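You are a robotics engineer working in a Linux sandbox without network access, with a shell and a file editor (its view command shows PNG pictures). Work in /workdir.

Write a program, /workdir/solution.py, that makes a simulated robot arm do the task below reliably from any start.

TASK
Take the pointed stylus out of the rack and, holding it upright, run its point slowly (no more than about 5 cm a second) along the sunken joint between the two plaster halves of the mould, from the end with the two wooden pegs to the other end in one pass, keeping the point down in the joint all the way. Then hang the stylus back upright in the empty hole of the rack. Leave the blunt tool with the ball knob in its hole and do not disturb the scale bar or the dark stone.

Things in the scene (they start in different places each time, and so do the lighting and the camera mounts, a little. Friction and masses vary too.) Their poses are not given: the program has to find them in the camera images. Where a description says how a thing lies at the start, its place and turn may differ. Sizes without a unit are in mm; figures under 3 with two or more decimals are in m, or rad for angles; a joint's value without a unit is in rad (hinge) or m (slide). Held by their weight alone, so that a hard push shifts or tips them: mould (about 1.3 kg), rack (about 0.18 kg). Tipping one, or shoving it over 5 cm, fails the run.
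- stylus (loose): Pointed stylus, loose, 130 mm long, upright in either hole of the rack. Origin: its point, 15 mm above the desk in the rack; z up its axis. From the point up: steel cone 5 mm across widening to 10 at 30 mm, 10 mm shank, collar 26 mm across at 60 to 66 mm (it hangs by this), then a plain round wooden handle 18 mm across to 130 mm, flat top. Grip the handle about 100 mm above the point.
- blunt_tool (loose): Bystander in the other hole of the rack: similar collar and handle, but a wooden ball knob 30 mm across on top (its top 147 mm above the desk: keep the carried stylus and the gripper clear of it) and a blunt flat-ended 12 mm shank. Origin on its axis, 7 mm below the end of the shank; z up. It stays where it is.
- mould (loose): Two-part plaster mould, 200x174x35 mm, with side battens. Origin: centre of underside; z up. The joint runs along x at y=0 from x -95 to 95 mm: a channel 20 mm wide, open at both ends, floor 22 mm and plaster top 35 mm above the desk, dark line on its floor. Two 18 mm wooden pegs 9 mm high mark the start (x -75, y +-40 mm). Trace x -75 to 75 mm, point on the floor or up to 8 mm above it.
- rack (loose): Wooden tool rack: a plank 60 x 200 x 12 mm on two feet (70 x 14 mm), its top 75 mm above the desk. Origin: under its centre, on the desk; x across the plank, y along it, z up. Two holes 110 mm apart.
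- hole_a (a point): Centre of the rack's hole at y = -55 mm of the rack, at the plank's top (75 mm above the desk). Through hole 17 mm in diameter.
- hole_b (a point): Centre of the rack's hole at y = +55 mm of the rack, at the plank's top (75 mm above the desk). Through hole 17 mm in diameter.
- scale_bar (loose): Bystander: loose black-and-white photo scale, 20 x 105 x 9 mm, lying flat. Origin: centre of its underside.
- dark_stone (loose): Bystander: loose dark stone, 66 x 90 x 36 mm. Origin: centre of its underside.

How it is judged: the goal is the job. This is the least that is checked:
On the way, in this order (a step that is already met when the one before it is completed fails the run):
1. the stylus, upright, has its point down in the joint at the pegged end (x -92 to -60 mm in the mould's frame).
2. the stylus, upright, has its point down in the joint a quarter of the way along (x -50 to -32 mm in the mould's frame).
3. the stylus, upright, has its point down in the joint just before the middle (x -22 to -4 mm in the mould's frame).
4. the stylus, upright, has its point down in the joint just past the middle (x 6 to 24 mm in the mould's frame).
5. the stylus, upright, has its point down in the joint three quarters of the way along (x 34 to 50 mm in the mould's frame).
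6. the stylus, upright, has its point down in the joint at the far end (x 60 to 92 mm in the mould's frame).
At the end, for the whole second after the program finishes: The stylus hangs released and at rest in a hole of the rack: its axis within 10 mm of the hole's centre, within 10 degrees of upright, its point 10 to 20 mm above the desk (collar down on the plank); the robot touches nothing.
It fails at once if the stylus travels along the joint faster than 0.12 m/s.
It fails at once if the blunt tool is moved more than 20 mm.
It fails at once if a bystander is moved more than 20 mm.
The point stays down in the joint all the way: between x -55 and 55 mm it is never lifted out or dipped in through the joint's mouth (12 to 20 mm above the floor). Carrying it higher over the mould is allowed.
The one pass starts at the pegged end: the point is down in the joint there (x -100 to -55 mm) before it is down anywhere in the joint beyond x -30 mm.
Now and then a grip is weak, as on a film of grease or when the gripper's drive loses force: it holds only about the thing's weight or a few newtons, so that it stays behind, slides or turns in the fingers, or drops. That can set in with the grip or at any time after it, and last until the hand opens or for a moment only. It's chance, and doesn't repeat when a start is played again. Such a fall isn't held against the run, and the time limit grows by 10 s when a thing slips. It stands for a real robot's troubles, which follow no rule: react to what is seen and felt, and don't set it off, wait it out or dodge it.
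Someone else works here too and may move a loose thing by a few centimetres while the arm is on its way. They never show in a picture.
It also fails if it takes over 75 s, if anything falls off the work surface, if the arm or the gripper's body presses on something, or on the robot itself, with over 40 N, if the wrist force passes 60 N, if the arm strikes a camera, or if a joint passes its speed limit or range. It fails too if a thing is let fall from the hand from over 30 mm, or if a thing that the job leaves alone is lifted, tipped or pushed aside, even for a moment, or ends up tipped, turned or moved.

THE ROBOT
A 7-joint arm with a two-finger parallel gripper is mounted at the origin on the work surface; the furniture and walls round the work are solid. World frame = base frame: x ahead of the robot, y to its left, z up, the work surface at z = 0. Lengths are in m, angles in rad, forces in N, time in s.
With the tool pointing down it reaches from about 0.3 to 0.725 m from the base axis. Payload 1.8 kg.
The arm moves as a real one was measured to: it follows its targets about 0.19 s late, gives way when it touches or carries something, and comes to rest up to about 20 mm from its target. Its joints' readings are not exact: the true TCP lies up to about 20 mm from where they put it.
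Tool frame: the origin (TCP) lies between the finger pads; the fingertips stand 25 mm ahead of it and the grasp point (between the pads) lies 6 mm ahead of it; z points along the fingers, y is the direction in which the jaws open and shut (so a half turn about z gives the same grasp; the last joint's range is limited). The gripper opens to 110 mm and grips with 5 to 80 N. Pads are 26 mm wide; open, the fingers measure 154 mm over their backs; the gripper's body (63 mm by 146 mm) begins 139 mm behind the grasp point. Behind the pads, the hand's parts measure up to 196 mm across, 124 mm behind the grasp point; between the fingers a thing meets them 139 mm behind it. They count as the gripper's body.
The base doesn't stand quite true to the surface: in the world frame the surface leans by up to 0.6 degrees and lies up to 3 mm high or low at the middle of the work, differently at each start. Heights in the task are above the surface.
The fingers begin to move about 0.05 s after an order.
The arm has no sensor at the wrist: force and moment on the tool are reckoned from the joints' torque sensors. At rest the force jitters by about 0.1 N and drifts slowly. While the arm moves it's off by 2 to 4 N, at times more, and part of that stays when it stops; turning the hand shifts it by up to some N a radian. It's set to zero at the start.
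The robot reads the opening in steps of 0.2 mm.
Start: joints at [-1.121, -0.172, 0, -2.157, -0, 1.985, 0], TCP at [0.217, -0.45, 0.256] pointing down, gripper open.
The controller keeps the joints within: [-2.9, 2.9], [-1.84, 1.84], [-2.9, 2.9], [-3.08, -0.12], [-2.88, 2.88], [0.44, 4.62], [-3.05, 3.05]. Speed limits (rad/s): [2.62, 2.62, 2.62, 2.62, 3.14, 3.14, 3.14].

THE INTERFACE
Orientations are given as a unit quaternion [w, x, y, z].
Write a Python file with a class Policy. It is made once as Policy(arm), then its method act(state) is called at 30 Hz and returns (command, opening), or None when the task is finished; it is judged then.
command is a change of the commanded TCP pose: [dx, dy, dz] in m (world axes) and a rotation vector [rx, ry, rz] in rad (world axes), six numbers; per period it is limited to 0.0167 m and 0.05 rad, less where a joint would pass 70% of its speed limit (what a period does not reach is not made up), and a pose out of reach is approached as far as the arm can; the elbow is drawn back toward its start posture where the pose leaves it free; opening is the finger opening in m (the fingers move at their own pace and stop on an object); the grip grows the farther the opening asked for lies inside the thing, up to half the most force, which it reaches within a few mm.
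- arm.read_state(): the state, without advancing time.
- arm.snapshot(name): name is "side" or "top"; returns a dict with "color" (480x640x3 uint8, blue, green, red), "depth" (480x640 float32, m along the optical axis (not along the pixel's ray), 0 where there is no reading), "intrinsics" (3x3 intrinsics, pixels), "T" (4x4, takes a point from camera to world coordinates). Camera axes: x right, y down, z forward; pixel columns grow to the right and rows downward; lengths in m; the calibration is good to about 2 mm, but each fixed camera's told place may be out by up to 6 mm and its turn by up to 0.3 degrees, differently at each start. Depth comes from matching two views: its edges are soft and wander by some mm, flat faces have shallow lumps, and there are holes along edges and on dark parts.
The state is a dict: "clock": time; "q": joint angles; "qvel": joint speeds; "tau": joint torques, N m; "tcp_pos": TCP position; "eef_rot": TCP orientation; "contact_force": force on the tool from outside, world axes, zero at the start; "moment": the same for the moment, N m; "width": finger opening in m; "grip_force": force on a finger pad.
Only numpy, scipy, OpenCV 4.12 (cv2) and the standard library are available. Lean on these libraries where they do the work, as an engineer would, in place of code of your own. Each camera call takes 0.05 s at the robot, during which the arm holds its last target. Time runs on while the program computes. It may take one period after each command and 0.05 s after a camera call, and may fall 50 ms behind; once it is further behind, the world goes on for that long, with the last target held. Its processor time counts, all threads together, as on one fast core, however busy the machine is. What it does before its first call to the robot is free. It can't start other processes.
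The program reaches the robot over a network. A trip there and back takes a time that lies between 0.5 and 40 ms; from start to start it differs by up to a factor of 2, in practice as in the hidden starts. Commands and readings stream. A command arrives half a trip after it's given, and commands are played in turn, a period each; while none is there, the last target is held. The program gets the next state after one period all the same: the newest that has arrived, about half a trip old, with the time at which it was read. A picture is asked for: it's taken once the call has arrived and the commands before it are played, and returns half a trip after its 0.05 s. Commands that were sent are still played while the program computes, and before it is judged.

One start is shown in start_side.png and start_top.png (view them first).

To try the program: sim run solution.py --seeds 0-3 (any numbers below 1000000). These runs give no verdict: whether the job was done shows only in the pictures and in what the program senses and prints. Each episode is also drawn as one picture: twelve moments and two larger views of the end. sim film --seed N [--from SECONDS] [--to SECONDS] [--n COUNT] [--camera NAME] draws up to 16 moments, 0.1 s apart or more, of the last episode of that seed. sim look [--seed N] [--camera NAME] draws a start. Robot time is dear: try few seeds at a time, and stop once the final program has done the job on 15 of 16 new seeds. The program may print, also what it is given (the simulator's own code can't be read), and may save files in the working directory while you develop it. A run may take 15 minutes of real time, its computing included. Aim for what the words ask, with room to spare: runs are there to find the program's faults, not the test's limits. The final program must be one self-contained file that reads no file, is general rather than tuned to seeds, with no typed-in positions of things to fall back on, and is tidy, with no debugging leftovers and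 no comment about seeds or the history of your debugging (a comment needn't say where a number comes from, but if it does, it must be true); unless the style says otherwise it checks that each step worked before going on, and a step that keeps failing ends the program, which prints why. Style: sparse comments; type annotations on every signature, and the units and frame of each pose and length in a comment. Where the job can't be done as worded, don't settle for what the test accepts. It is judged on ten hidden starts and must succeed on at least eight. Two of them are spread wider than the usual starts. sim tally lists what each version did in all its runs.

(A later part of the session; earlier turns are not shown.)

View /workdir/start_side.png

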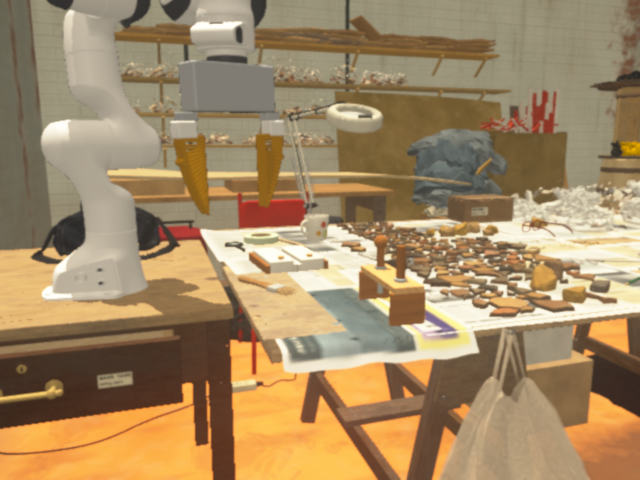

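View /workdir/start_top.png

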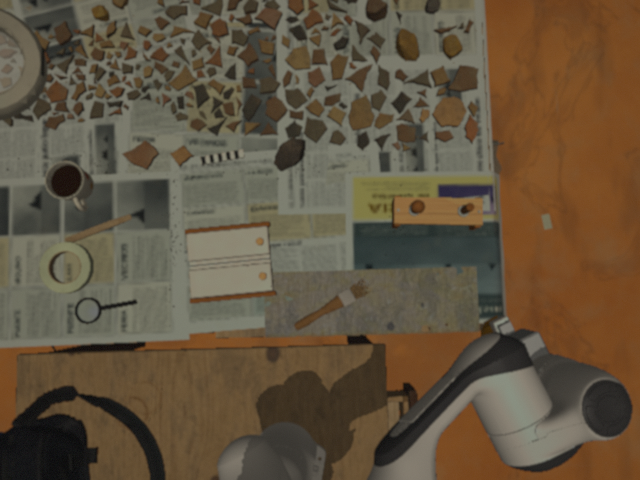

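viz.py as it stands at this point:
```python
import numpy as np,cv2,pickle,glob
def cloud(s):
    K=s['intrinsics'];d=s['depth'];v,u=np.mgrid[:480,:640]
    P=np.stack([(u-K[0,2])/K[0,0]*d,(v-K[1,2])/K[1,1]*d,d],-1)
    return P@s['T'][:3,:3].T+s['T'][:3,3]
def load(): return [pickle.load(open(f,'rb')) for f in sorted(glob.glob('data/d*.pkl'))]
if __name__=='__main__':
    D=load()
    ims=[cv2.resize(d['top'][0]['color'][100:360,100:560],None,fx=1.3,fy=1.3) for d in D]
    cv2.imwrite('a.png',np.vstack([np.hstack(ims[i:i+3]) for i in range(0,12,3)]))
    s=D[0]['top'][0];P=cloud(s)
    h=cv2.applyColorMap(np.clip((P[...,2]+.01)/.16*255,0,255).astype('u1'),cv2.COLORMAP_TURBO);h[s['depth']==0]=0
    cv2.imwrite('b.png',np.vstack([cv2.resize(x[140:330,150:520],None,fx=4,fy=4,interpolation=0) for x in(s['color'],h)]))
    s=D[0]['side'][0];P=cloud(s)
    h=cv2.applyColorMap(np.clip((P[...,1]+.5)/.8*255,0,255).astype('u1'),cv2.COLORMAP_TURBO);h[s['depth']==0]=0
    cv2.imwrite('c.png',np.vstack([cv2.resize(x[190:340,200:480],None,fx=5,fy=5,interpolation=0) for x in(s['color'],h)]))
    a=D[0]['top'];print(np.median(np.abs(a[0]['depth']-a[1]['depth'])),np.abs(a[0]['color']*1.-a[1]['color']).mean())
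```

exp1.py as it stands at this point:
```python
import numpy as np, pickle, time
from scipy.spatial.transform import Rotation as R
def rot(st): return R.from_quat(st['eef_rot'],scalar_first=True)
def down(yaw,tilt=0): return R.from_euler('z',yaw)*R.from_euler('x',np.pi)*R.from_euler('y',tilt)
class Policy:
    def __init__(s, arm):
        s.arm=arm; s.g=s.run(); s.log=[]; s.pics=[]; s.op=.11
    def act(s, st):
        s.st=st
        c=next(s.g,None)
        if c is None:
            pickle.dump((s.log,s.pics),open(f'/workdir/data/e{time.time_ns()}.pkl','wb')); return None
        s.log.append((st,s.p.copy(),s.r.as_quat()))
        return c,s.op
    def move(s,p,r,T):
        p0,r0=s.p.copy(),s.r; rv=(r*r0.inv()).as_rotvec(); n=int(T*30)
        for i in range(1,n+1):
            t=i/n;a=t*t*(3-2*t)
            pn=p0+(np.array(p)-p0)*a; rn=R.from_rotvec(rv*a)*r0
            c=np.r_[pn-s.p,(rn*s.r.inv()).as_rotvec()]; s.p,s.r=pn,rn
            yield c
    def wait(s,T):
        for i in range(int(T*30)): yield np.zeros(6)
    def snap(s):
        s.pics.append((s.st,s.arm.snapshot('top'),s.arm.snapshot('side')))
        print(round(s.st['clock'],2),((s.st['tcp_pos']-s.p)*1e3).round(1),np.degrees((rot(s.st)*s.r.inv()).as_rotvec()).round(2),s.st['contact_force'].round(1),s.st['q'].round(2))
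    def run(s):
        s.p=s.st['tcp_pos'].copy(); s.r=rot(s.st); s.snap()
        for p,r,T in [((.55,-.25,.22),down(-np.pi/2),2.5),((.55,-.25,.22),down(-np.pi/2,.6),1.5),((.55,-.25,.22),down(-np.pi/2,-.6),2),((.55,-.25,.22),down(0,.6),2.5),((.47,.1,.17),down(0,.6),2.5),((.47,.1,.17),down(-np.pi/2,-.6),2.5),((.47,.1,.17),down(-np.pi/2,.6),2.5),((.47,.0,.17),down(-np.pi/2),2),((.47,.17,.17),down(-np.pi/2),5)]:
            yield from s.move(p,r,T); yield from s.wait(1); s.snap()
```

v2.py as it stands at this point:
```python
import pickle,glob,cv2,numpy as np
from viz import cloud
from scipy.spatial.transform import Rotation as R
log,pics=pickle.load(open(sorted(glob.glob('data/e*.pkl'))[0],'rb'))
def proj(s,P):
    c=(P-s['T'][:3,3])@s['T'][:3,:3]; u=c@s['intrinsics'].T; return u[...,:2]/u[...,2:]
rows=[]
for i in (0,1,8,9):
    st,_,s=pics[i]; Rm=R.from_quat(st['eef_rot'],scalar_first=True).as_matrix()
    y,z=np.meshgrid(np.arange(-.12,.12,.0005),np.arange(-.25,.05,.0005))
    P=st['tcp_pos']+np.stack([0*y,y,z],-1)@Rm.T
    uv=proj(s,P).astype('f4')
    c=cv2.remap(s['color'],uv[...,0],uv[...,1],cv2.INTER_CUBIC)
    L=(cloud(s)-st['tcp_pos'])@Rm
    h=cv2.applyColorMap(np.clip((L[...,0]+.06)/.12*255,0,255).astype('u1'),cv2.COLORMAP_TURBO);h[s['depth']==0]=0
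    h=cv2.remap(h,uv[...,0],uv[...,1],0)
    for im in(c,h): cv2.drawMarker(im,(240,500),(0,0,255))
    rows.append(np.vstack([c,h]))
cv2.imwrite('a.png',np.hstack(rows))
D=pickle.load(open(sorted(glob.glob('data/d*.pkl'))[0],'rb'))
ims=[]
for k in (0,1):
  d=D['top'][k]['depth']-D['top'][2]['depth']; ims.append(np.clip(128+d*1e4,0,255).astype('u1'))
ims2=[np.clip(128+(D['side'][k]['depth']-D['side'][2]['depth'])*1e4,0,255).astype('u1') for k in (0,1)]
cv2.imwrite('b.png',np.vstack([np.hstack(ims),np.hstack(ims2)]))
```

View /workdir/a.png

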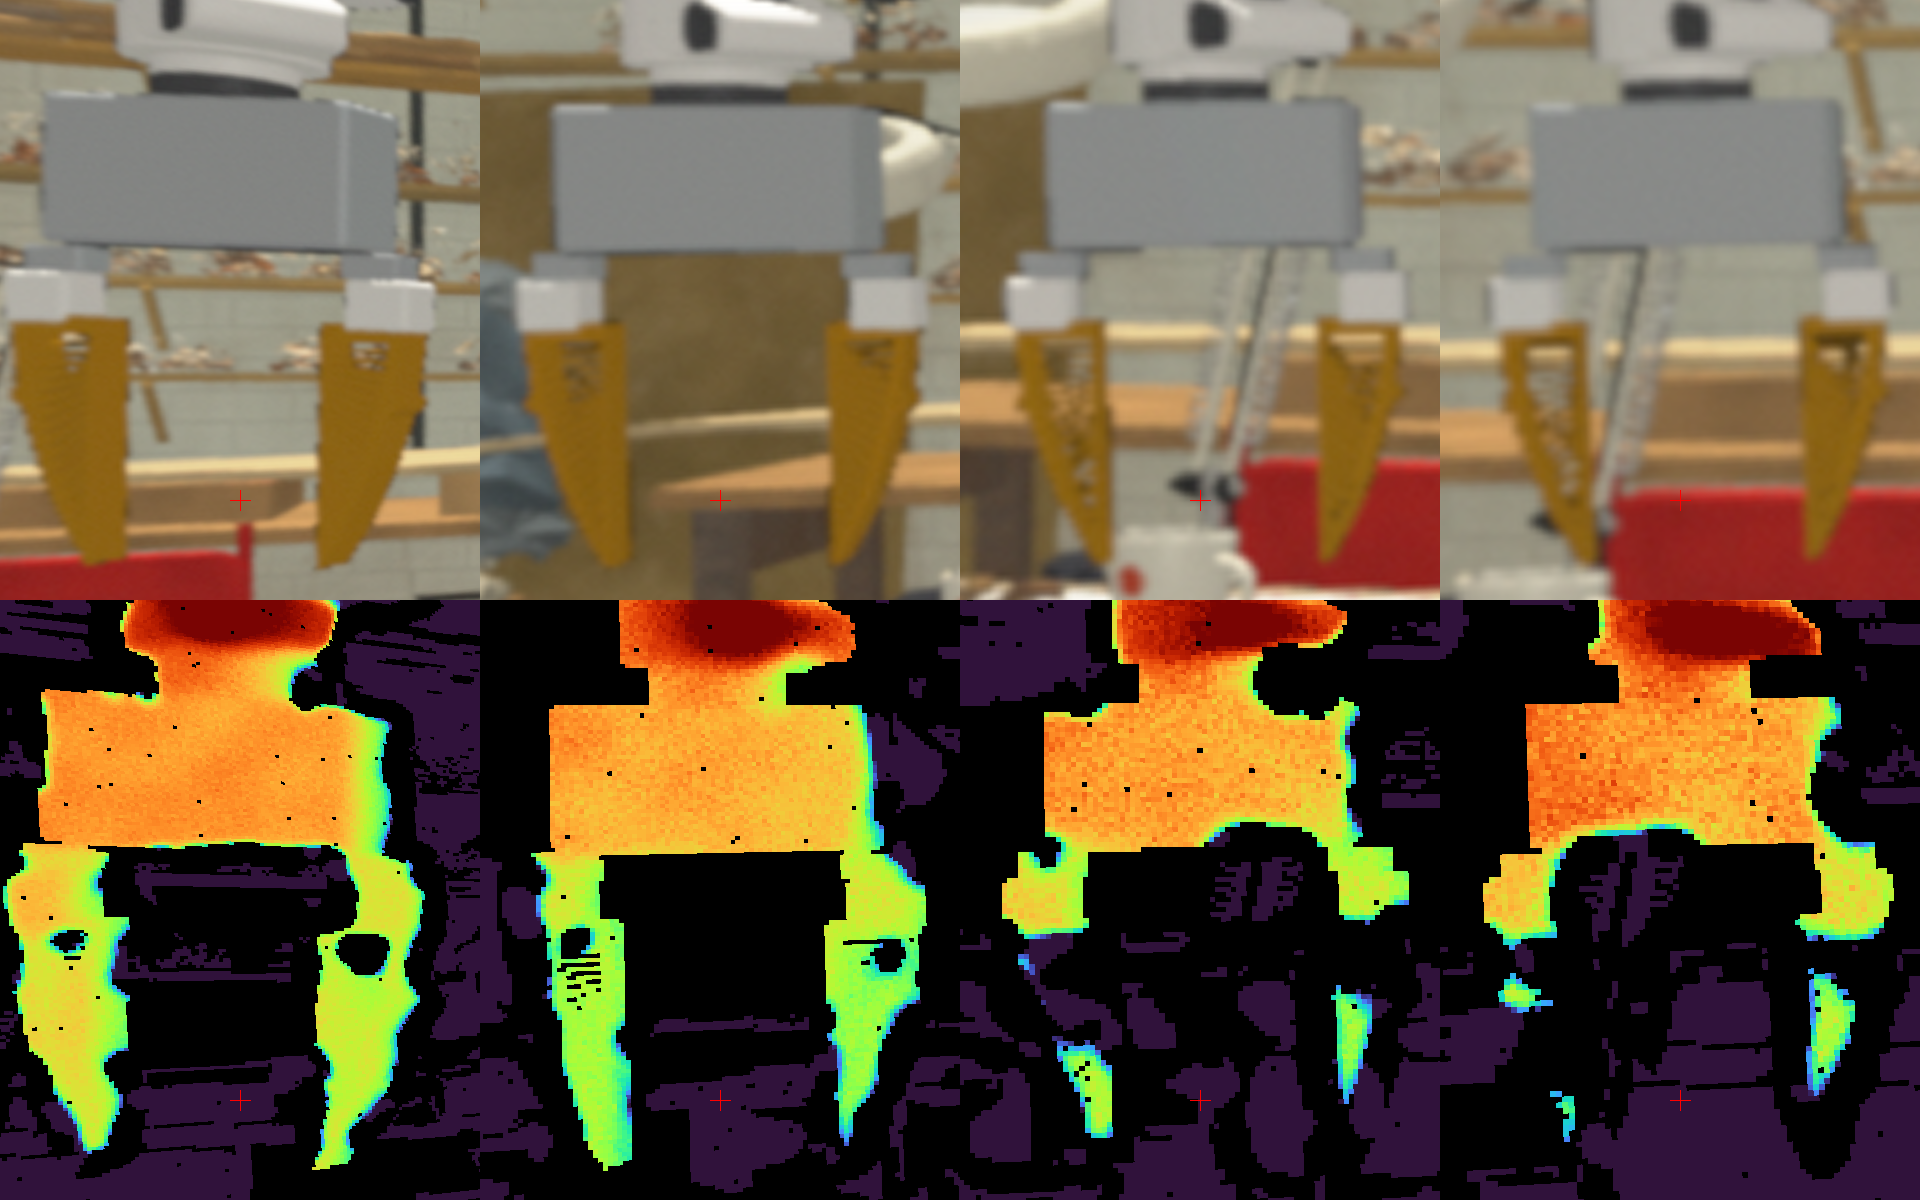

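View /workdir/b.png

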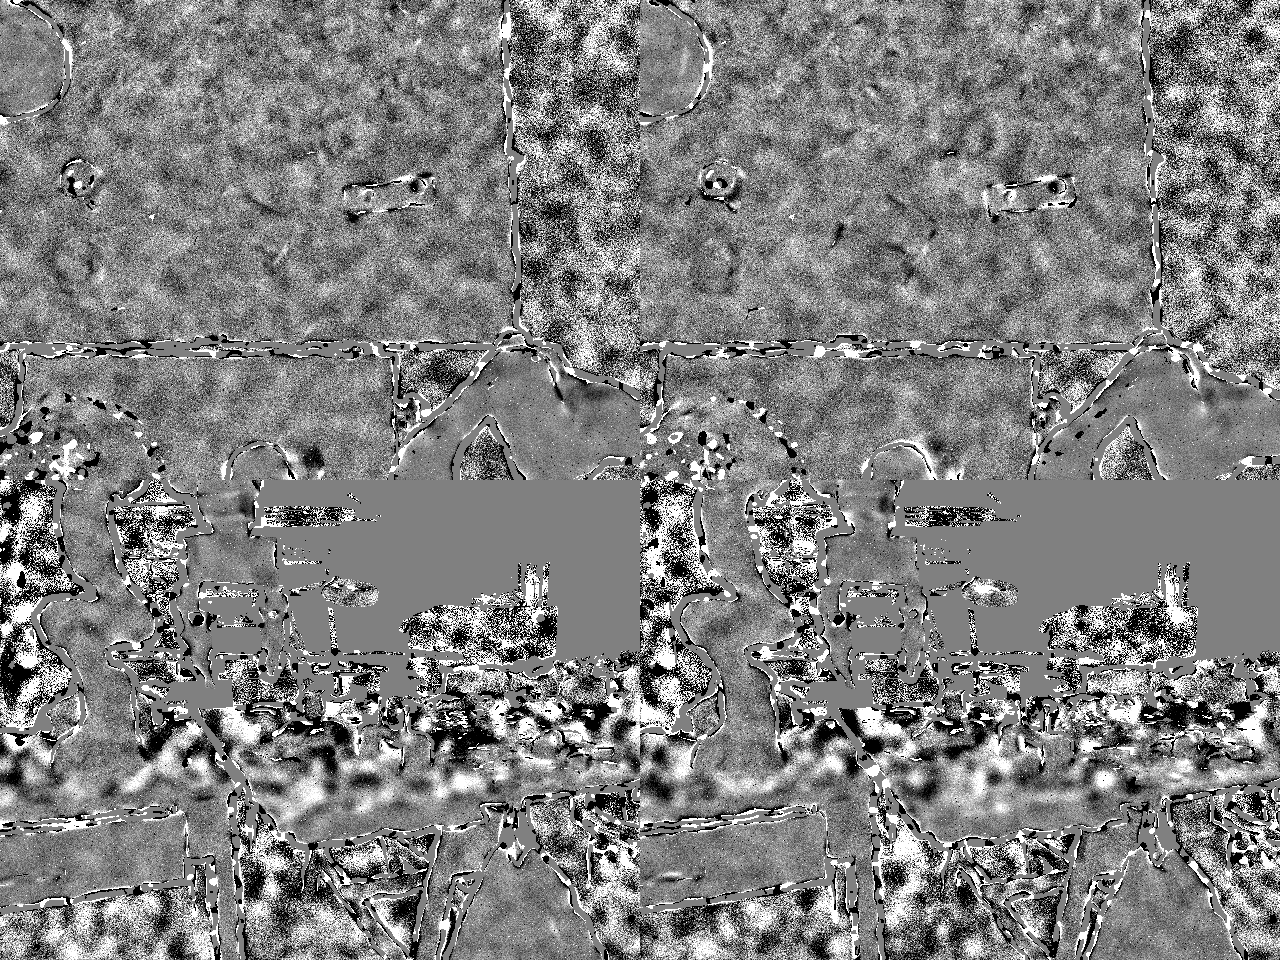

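```bash
cd /workdir; python3 - <<'E'
s=open('exp1.py').read()
i=s.index('        for p,r,T in')
s=s[:i]+'''        y0=-np.pi/2
        for p,r,T,o in [((.22,-.65,.3),down(y0-.2),2,.11),((.22,-.65,.3),down(y0-.2),.3,.018),((.22,-.65,.3),down(-.2),2,.018),((.22,-.65,.3),down(np.pi/2-.5),2,.06),((.3,-.5,.25),down(-.3),1.5,.06),
            ((.55,-.3,.22),down(y0-.3),2,.06),((.62,-.1,.22),down(y0-.3),1.5,.06),((.55,-.3,.22),down(y0-.3),1.5,.06),((.45,-.1,.22),down(y0-.3),1.5,.06),((.45,.05,.15),down(y0-.3),1.5,.018),((.45,.2,.15),down(y0-.3),1.5,.018),((.55,.3,.15),down(y0-.3),1.5,.018),((.45,.2,.15),down(y0-.3),1.5,.018),((.45,.05,.15),down(y0-.3),1.5,.018),((.36,.1,.2),down(y0+.3),1.5,.06),((.45,.05,.2),down(y0-.8),1.5,.06)]:
            s.op=o
            yield from s.move(p,r,T); yield from s.wait(.8); s.snap()
'''
s=s.replace("s.arm.snapshot('side')))","s.arm.snapshot('side'),s.arm.snapshot('side')))")
open('exp2.py','w').write(s)
E
sim run exp2.py --seeds 1-2 | grep -v '^    '
cat > v2.py <<'E'
import pickle,glob,cv2,numpy as np
from viz import cloud
from scipy.spatial.transform import Rotation as R
log,pics=pickle.load(open(sorted(glob.glob('data/e*.pkl'))[1],'rb'))
def proj(s,P):
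    c=(P-s['T'][:3,3])@s['T'][:3,:3]; u=c@s['intrinsics'].T; return u[...,:2]/u[...,2:]
rows=[]
for i in (1,2,3,4):
    st,_,s,_=pics[i]; Rm=R.from_quat(st['eef_rot'],scalar_first=True).as_matrix()
    y,z=np.meshgrid(np.arange(-.12,.12,.0005),np.arange(-.25,.05,.0005))
    P=st['tcp_pos']+np.stack([0*y,y,z] if i!=3 else [y,0*y,z],-1)@Rm.T
    uv=proj(s,P).astype('f4')
    c=cv2.remap(s['color'],uv[...,0],uv[...,1],cv2.INTER_CUBIC)
    L=(cloud(s)-st['tcp_pos'])@Rm
    h=cv2.applyColorMap(np.clip((L[...,int(i==3)]+.06)/.12*255,0,255).astype('u1'),cv2.COLORMAP_TURBO);h[s['depth']==0]=0
    h=cv2.remap(h,uv[...,0],uv[...,1],0)
    for im in(c,h): cv2.drawMarker(im,(240,500),(0,0,255))
    rows.append(np.vstack([c,h]))
    m=(s['depth']>0)&(abs(L[...,1])<.05)&(abs(L[...,0])<.06)&(abs(L[...,2]+.17)<.02)
    print(st['width'],np.median(L[m],0))
    for z0 in(-.08,-.05,-.02,0.005):
      m=(s['depth']>0)&(abs(L[...,1])<.1)&(abs(L[...,0])<.04)&(abs(L[...,2]-z0)<.012); print('   ',z0,np.median(L[m],0))
cv2.imwrite('a.png',np.hstack(rows))
cv2.imwrite('b.png',np.vstack([np.hstack([pics[i][1]['color'] for i in r]) for r in((6,7,9),(10,11,12))]))
E
python3 v2.py
```

View /workdir/a.png

View /workdir/b.png

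```text
seed 1: stopped at 41.79 s: the program stopped with an error, or used up its computing time (41.79 s)
  peaks (forces smoothed over 0.04 s; joint_speed as a share of its limit): {'wrist_N': 1.03, 'joint_speed': 0.5}
  printed:
seed 2: stopped at 42.27 s: the program stopped with an error, or used up its computing time (42.27 s)
  peaks (forces smoothed over 0.04 s; joint_speed as a share of its limit): {'wrist_N': 1.06, 'joint_speed': 0.5}; upsets: ['mould was moved 19 mm at 25.4 s']
  printed:
seed 1 drawn, picture: /workdir/pics/film_15_1.png
seed 2 drawn, picture: /workdir/pics/film_15_2.png
2 run
Traceback (most recent call last):
  File "/workdir/v2.py", line 4, in <module>
    log,pics=pickle.load(open(sorted(glob.glob('data/e*.pkl'))[1],'rb'))
             ~~~~~~~~~~~^^^^^^^^^^^^^^^^^^^^^^^^^^^^^^^^^^^^^^^^^^^^^^^^
_pickle.UnpicklingError: pickle data was truncated
```

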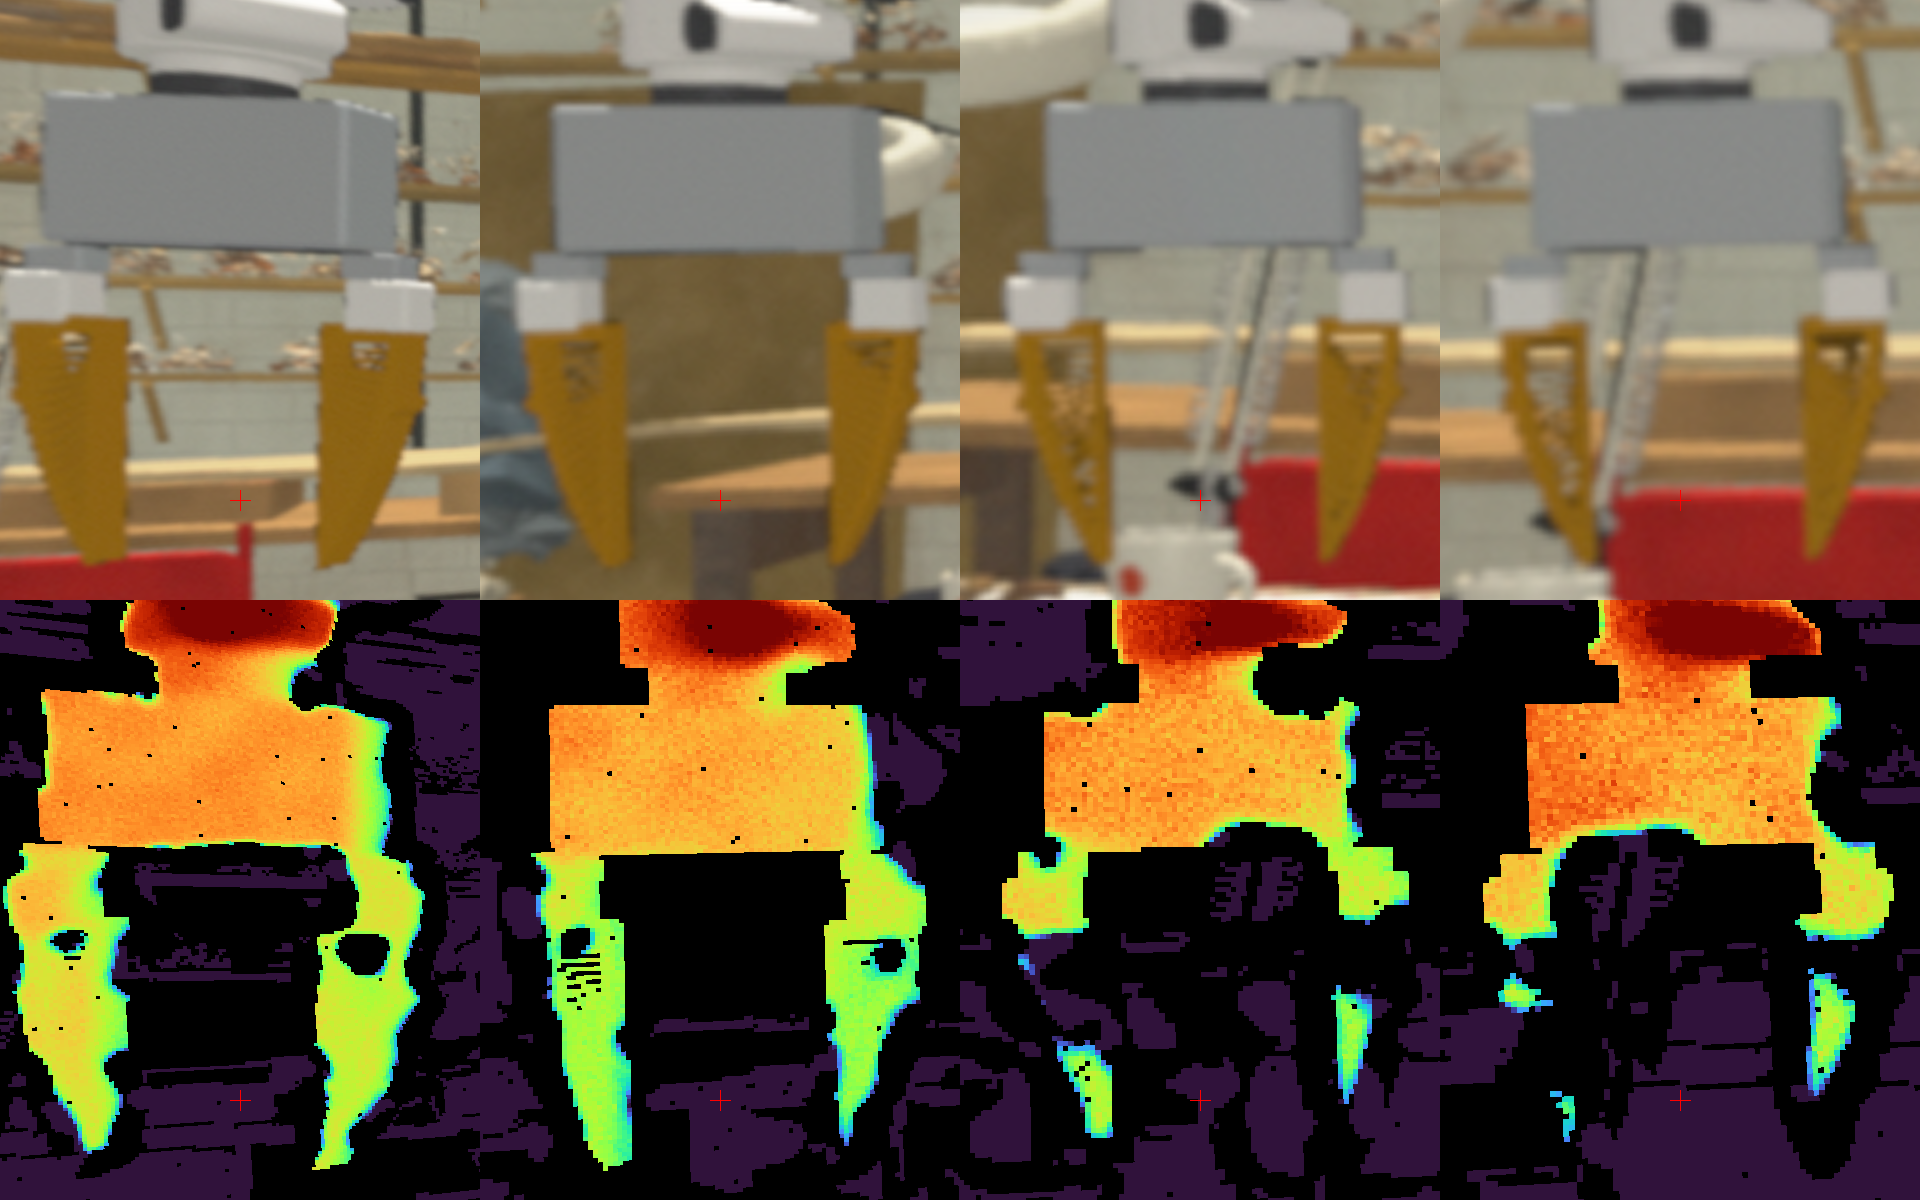

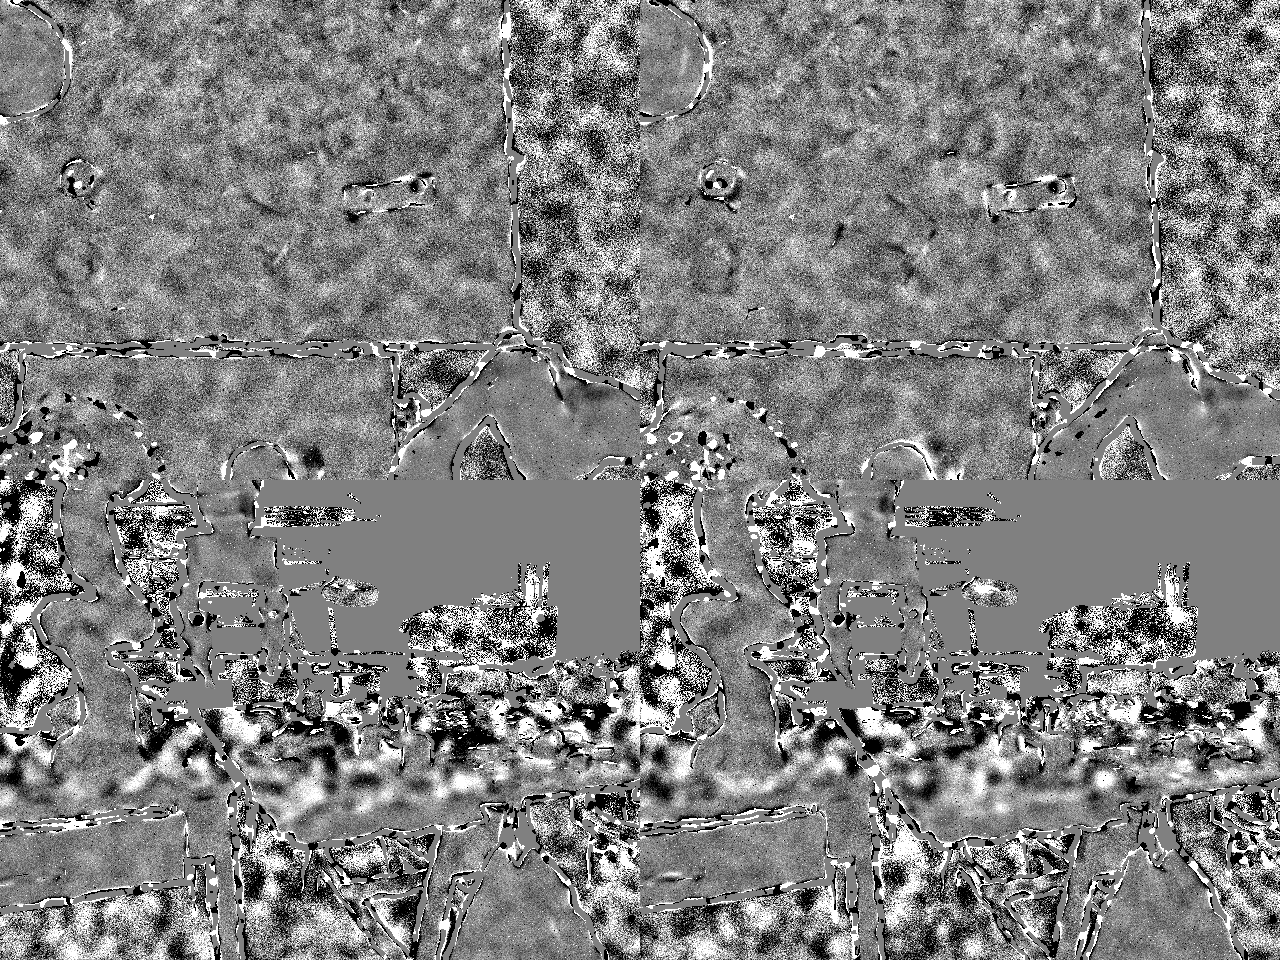

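```bash
cd /workdir; ls -la data | tail -3; df -h . | tail -1; rm $(ls data/e*.pkl | tail -2); python3 - <<'E'
s=open('exp2.py').read()
s=s.replace("pickle.dump((s.log,s.pics),open(f'/workdir/data/e{time.time_ns()}.pkl','wb')); return None","t=time.time_ns()\n            pickle.dump(s.log,open(f'/workdir/data/l{t}.pkl','wb'))\n            for i,p in enumerate(s.pics): pickle.dump(p,open(f'/workdir/data/p{t}_{i:02d}.pkl','wb'))\n            return None")
open('exp2.py','w').write(s)
s=open('v2.py').read()
s=s.replace("log,pics=pickle.load(open(sorted(glob.glob('data/e*.pkl'))[1],'rb'))","pics=[pickle.load(open(f,'rb')) for f in sorted(glob.glob('data/p*.pkl'))[:17]]")
open('v2.py','w').write(s)
E
sim run exp2.py --seeds 1-2 | grep -v '^    '; python3 v2.py
```

View /workdir/a.png

View /workdir/b.png

```text
-rw-r--r-- 1 agent agent 43641672 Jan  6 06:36 e1799217362458564983.pkl
-rw-r--r-- 1 agent agent 67108864 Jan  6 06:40 e1799217624223210009.pkl
-rw-r--r-- 1 agent agent 67108864 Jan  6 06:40 e1799217634353443338.pkl
/dev/vda        252G  2.5G   79G   4% /
seed 1: ran (43.17 s, 0.07 s of it while the program computed)
  peaks (forces smoothed over 0.04 s; joint_speed as a share of its limit): {'wrist_N': 1.03, 'joint_speed': 0.5}
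  printed:
seed 2: ran (43.57 s)
  peaks (forces smoothed over 0.04 s; joint_speed as a share of its limit): {'wrist_N': 1.06, 'joint_speed': 0.5}; upsets: ['mould was moved 19 mm at 25.4 s']
  printed:
seed 1 drawn, picture: /workdir/pics/film_17_1.png
seed 2 drawn, picture: /workdir/pics/film_17_2.png
2 run
0.11 [ 2.02188391e-02  8.53872678e-05 -1.65637275e-01]
    -0.08 [ 0.00523254  0.05582574 -0.08628239]
    -0.05 [ 0.00258096 -0.08193911 -0.0515153 ]
    -0.02 [-0.00095279 -0.07932728 -0.02178383]
    0.005 [-0.02499849  0.05476015  0.00699648]
0.018000000000000002 [ 2.02614270e-02 -4.01657997e-05 -1.65717182e-01]
    -0.08 [ 0.00468493 -0.02994556 -0.08624926]
    -0.05 [-0.0018985   0.00606326 -0.05459048]
    -0.02 [ 0.00213857 -0.00545283 -0.0207025 ]
    0.005 [-0.02073604  0.01137671 -0.00549152]
0.018000000000000002 [-0.01258716  0.0303922  -0.16756458]
    -0.08 [ 0.01242835  0.04127369 -0.08130849]
    -0.05 [ 0.01319536  0.03782046 -0.05089314]
    -0.02 [ 0.01364992  0.02864656 -0.02051997]
    0.005 [0.01376551 0.0156948  0.00466193]
0.060000000000000005 [-0.01746497 -0.00093221 -0.16673568]
    -0.08 [ 0.00116999  0.03736843 -0.08404265]
    -0.05 [ 0.00475252  0.04234367 -0.04944327]
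    -0.02 [ 0.00476454 -0.0180803  -0.02108814]
    0.005 [ 0.00720898 -0.0197429   0.00366286]
```

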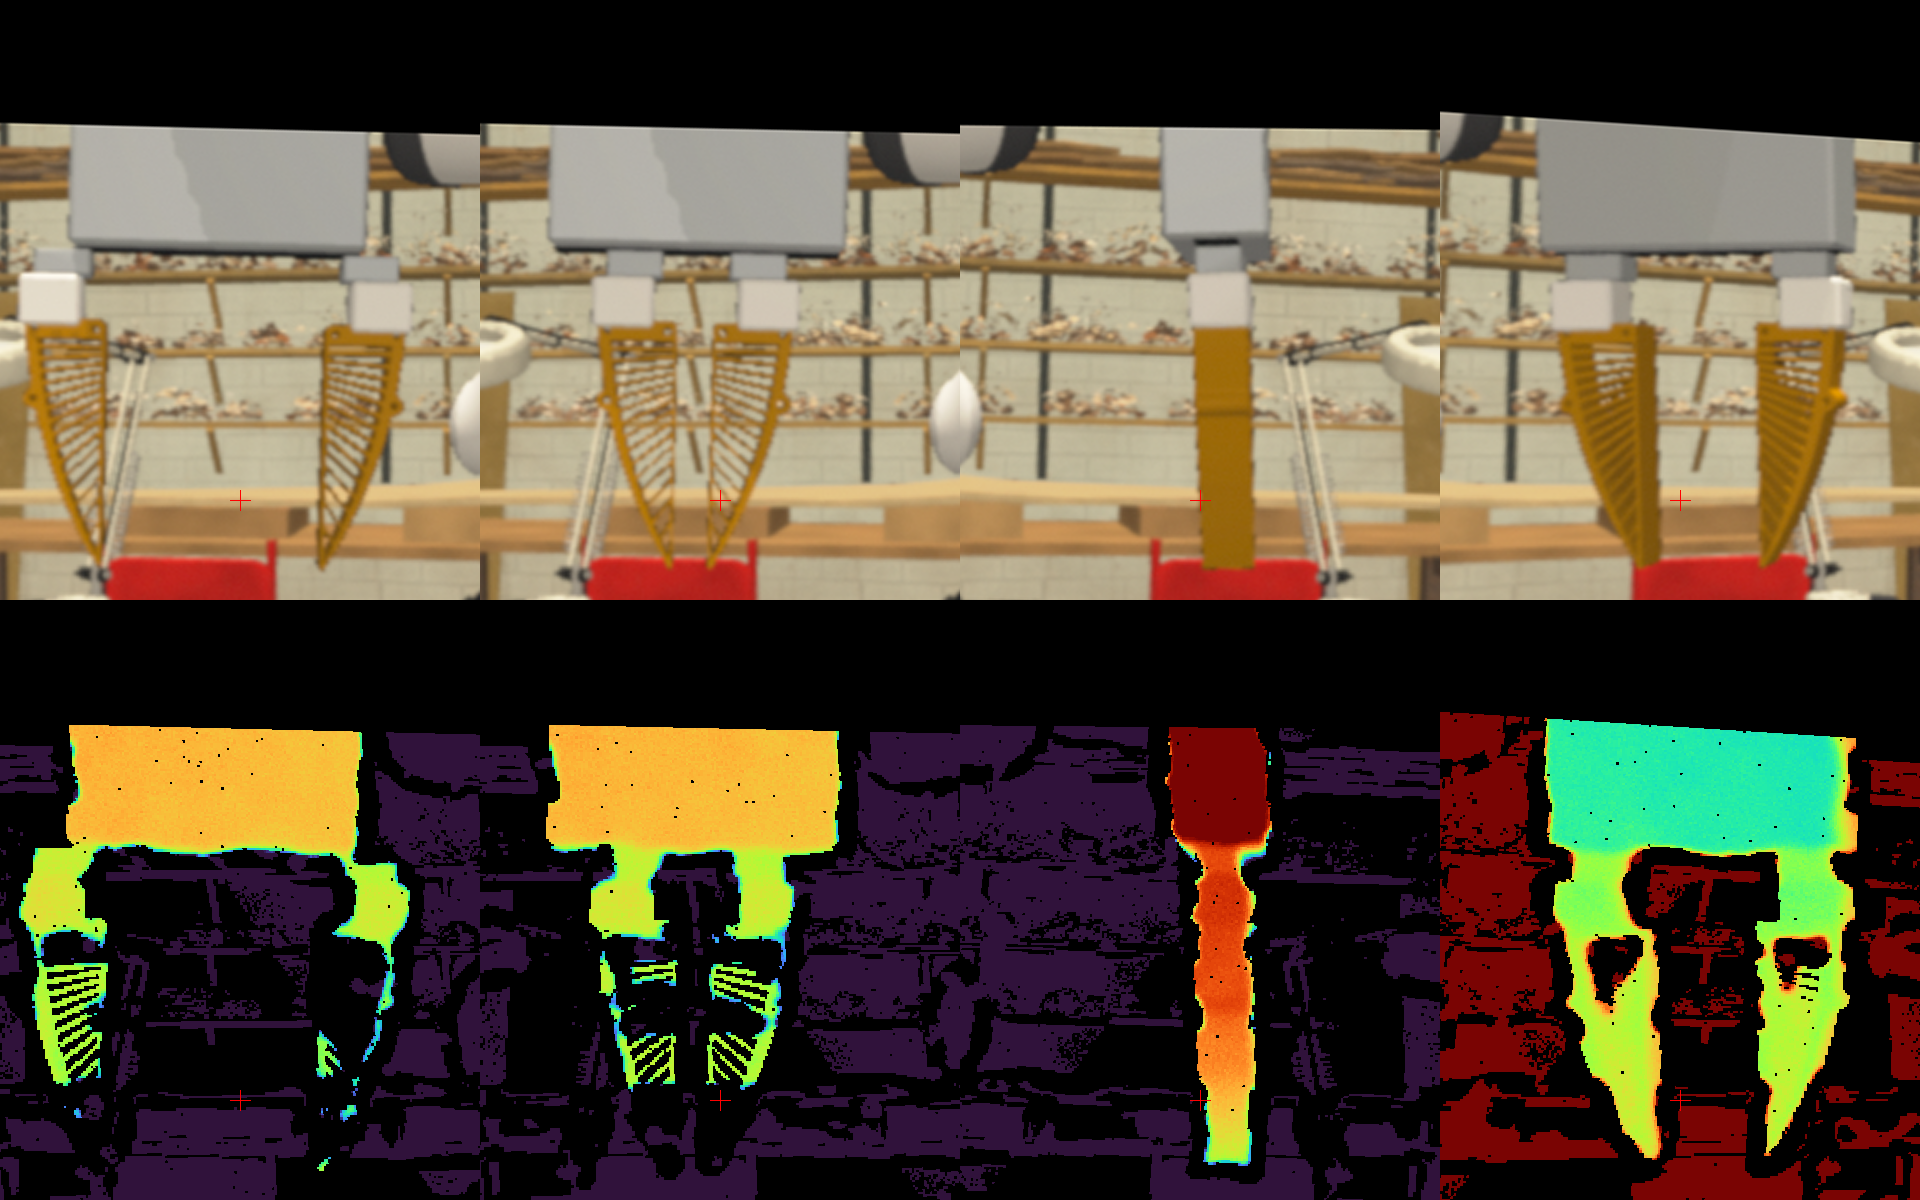

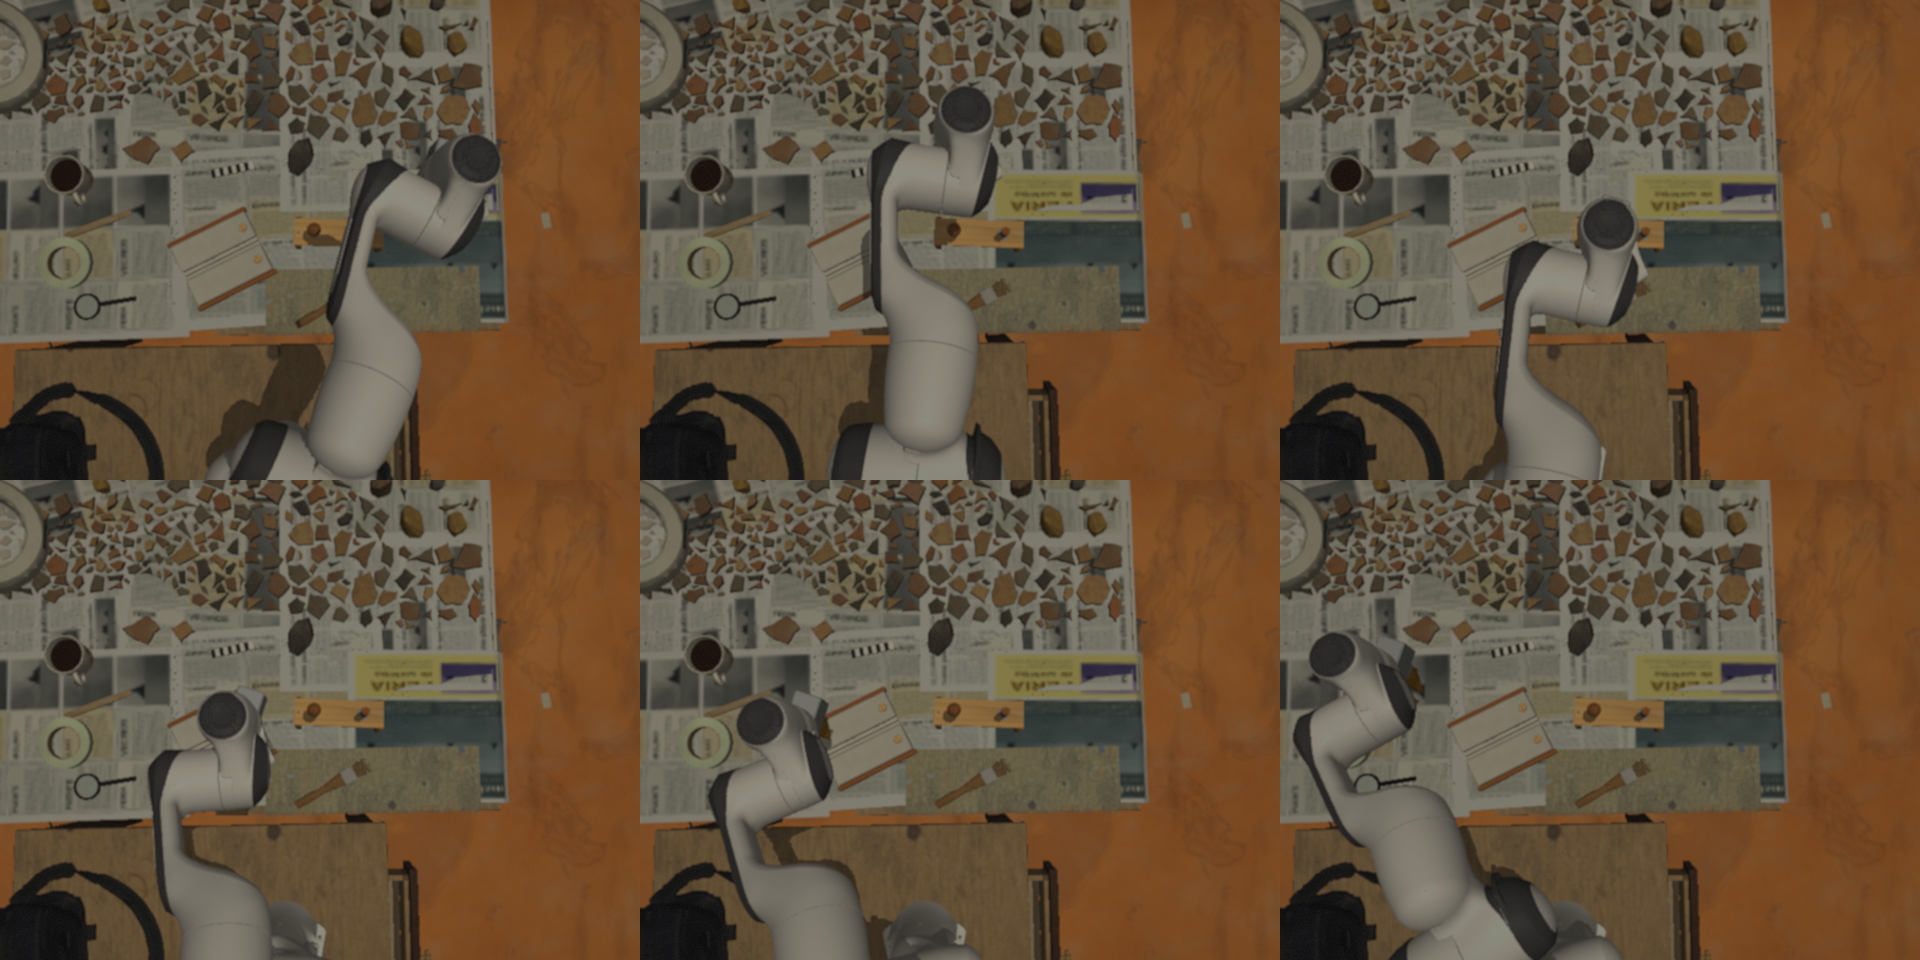

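```bash
cd /workdir; cat > v3.py <<'E'
from viz import *
D=load()
ims=[cv2.resize(d['side'][0]['color'][215:335,225:465],None,fx=2.6,fy=2.6,interpolation=cv2.INTER_CUBIC) for d in D]
cv2.imwrite('a.png',np.vstack([np.hstack(ims[i:i+3]) for i in range(0,12,3)]))
from scipy.spatial.transform import Rotation as R
A=[0,0,0,.0825,-.0825,0,.088];Dd=[.333,0,.316,0,.384,0,0];AL=np.array([0,-1,1,1,-1,1,1])*np.pi/2
def fk(q):
    T=np.eye(4)
    for a,d,al,t in zip(A,Dd,AL,q):
        c,s,ca,sa=np.cos(t),np.sin(t),np.cos(al),np.sin(al)
        T=T@np.array([[c,-s,0,a],[s*ca,c*ca,-sa,-sa*d],[s*sa,c*sa,ca,ca*d],[0,0,0,1]])
    return T
log=pickle.load(open(sorted(glob.glob('data/l*.pkl'))[0],'rb'))
for st,_,_ in log[::300]:
    T=np.eye(4);T[:3,:3]=R.from_quat(st['eef_rot'],scalar_first=True).as_matrix();T[:3,3]=st['tcp_pos']
    print((np.linalg.inv(fk(st['q']))@T).round(5)[:3].ravel())
P=cloud(D[0]['top'][0]);z=np.mean([cloud(s)[...,2] for s in D[0]['top']],0)
cv2.imwrite('b.png',cv2.resize(cv2.applyColorMap(np.clip((cv2.medianBlur(z.astype('f4'),5)+.015)/.04*255,0,255).astype('u1'),cv2.COLORMAP_TURBO),None,fx=2,fy=2))
E
python3 v3.py
```

View /workdir/a.png

View /workdir/b.png

```text
[ 1.     -0.      0.      0.     -0.      1.     -0.     -0.     -0.
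  0.      1.      0.3233]
[ 1.     -0.      0.      0.      0.      1.      0.      0.     -0.
 -0.      1.      0.3233]
[ 1.      0.     -0.     -0.     -0.      1.     -0.     -0.      0.
  0.      1.      0.3233]
[ 1.      0.     -0.     -0.     -0.      1.      0.      0.      0.
 -0.      1.      0.3233]
```

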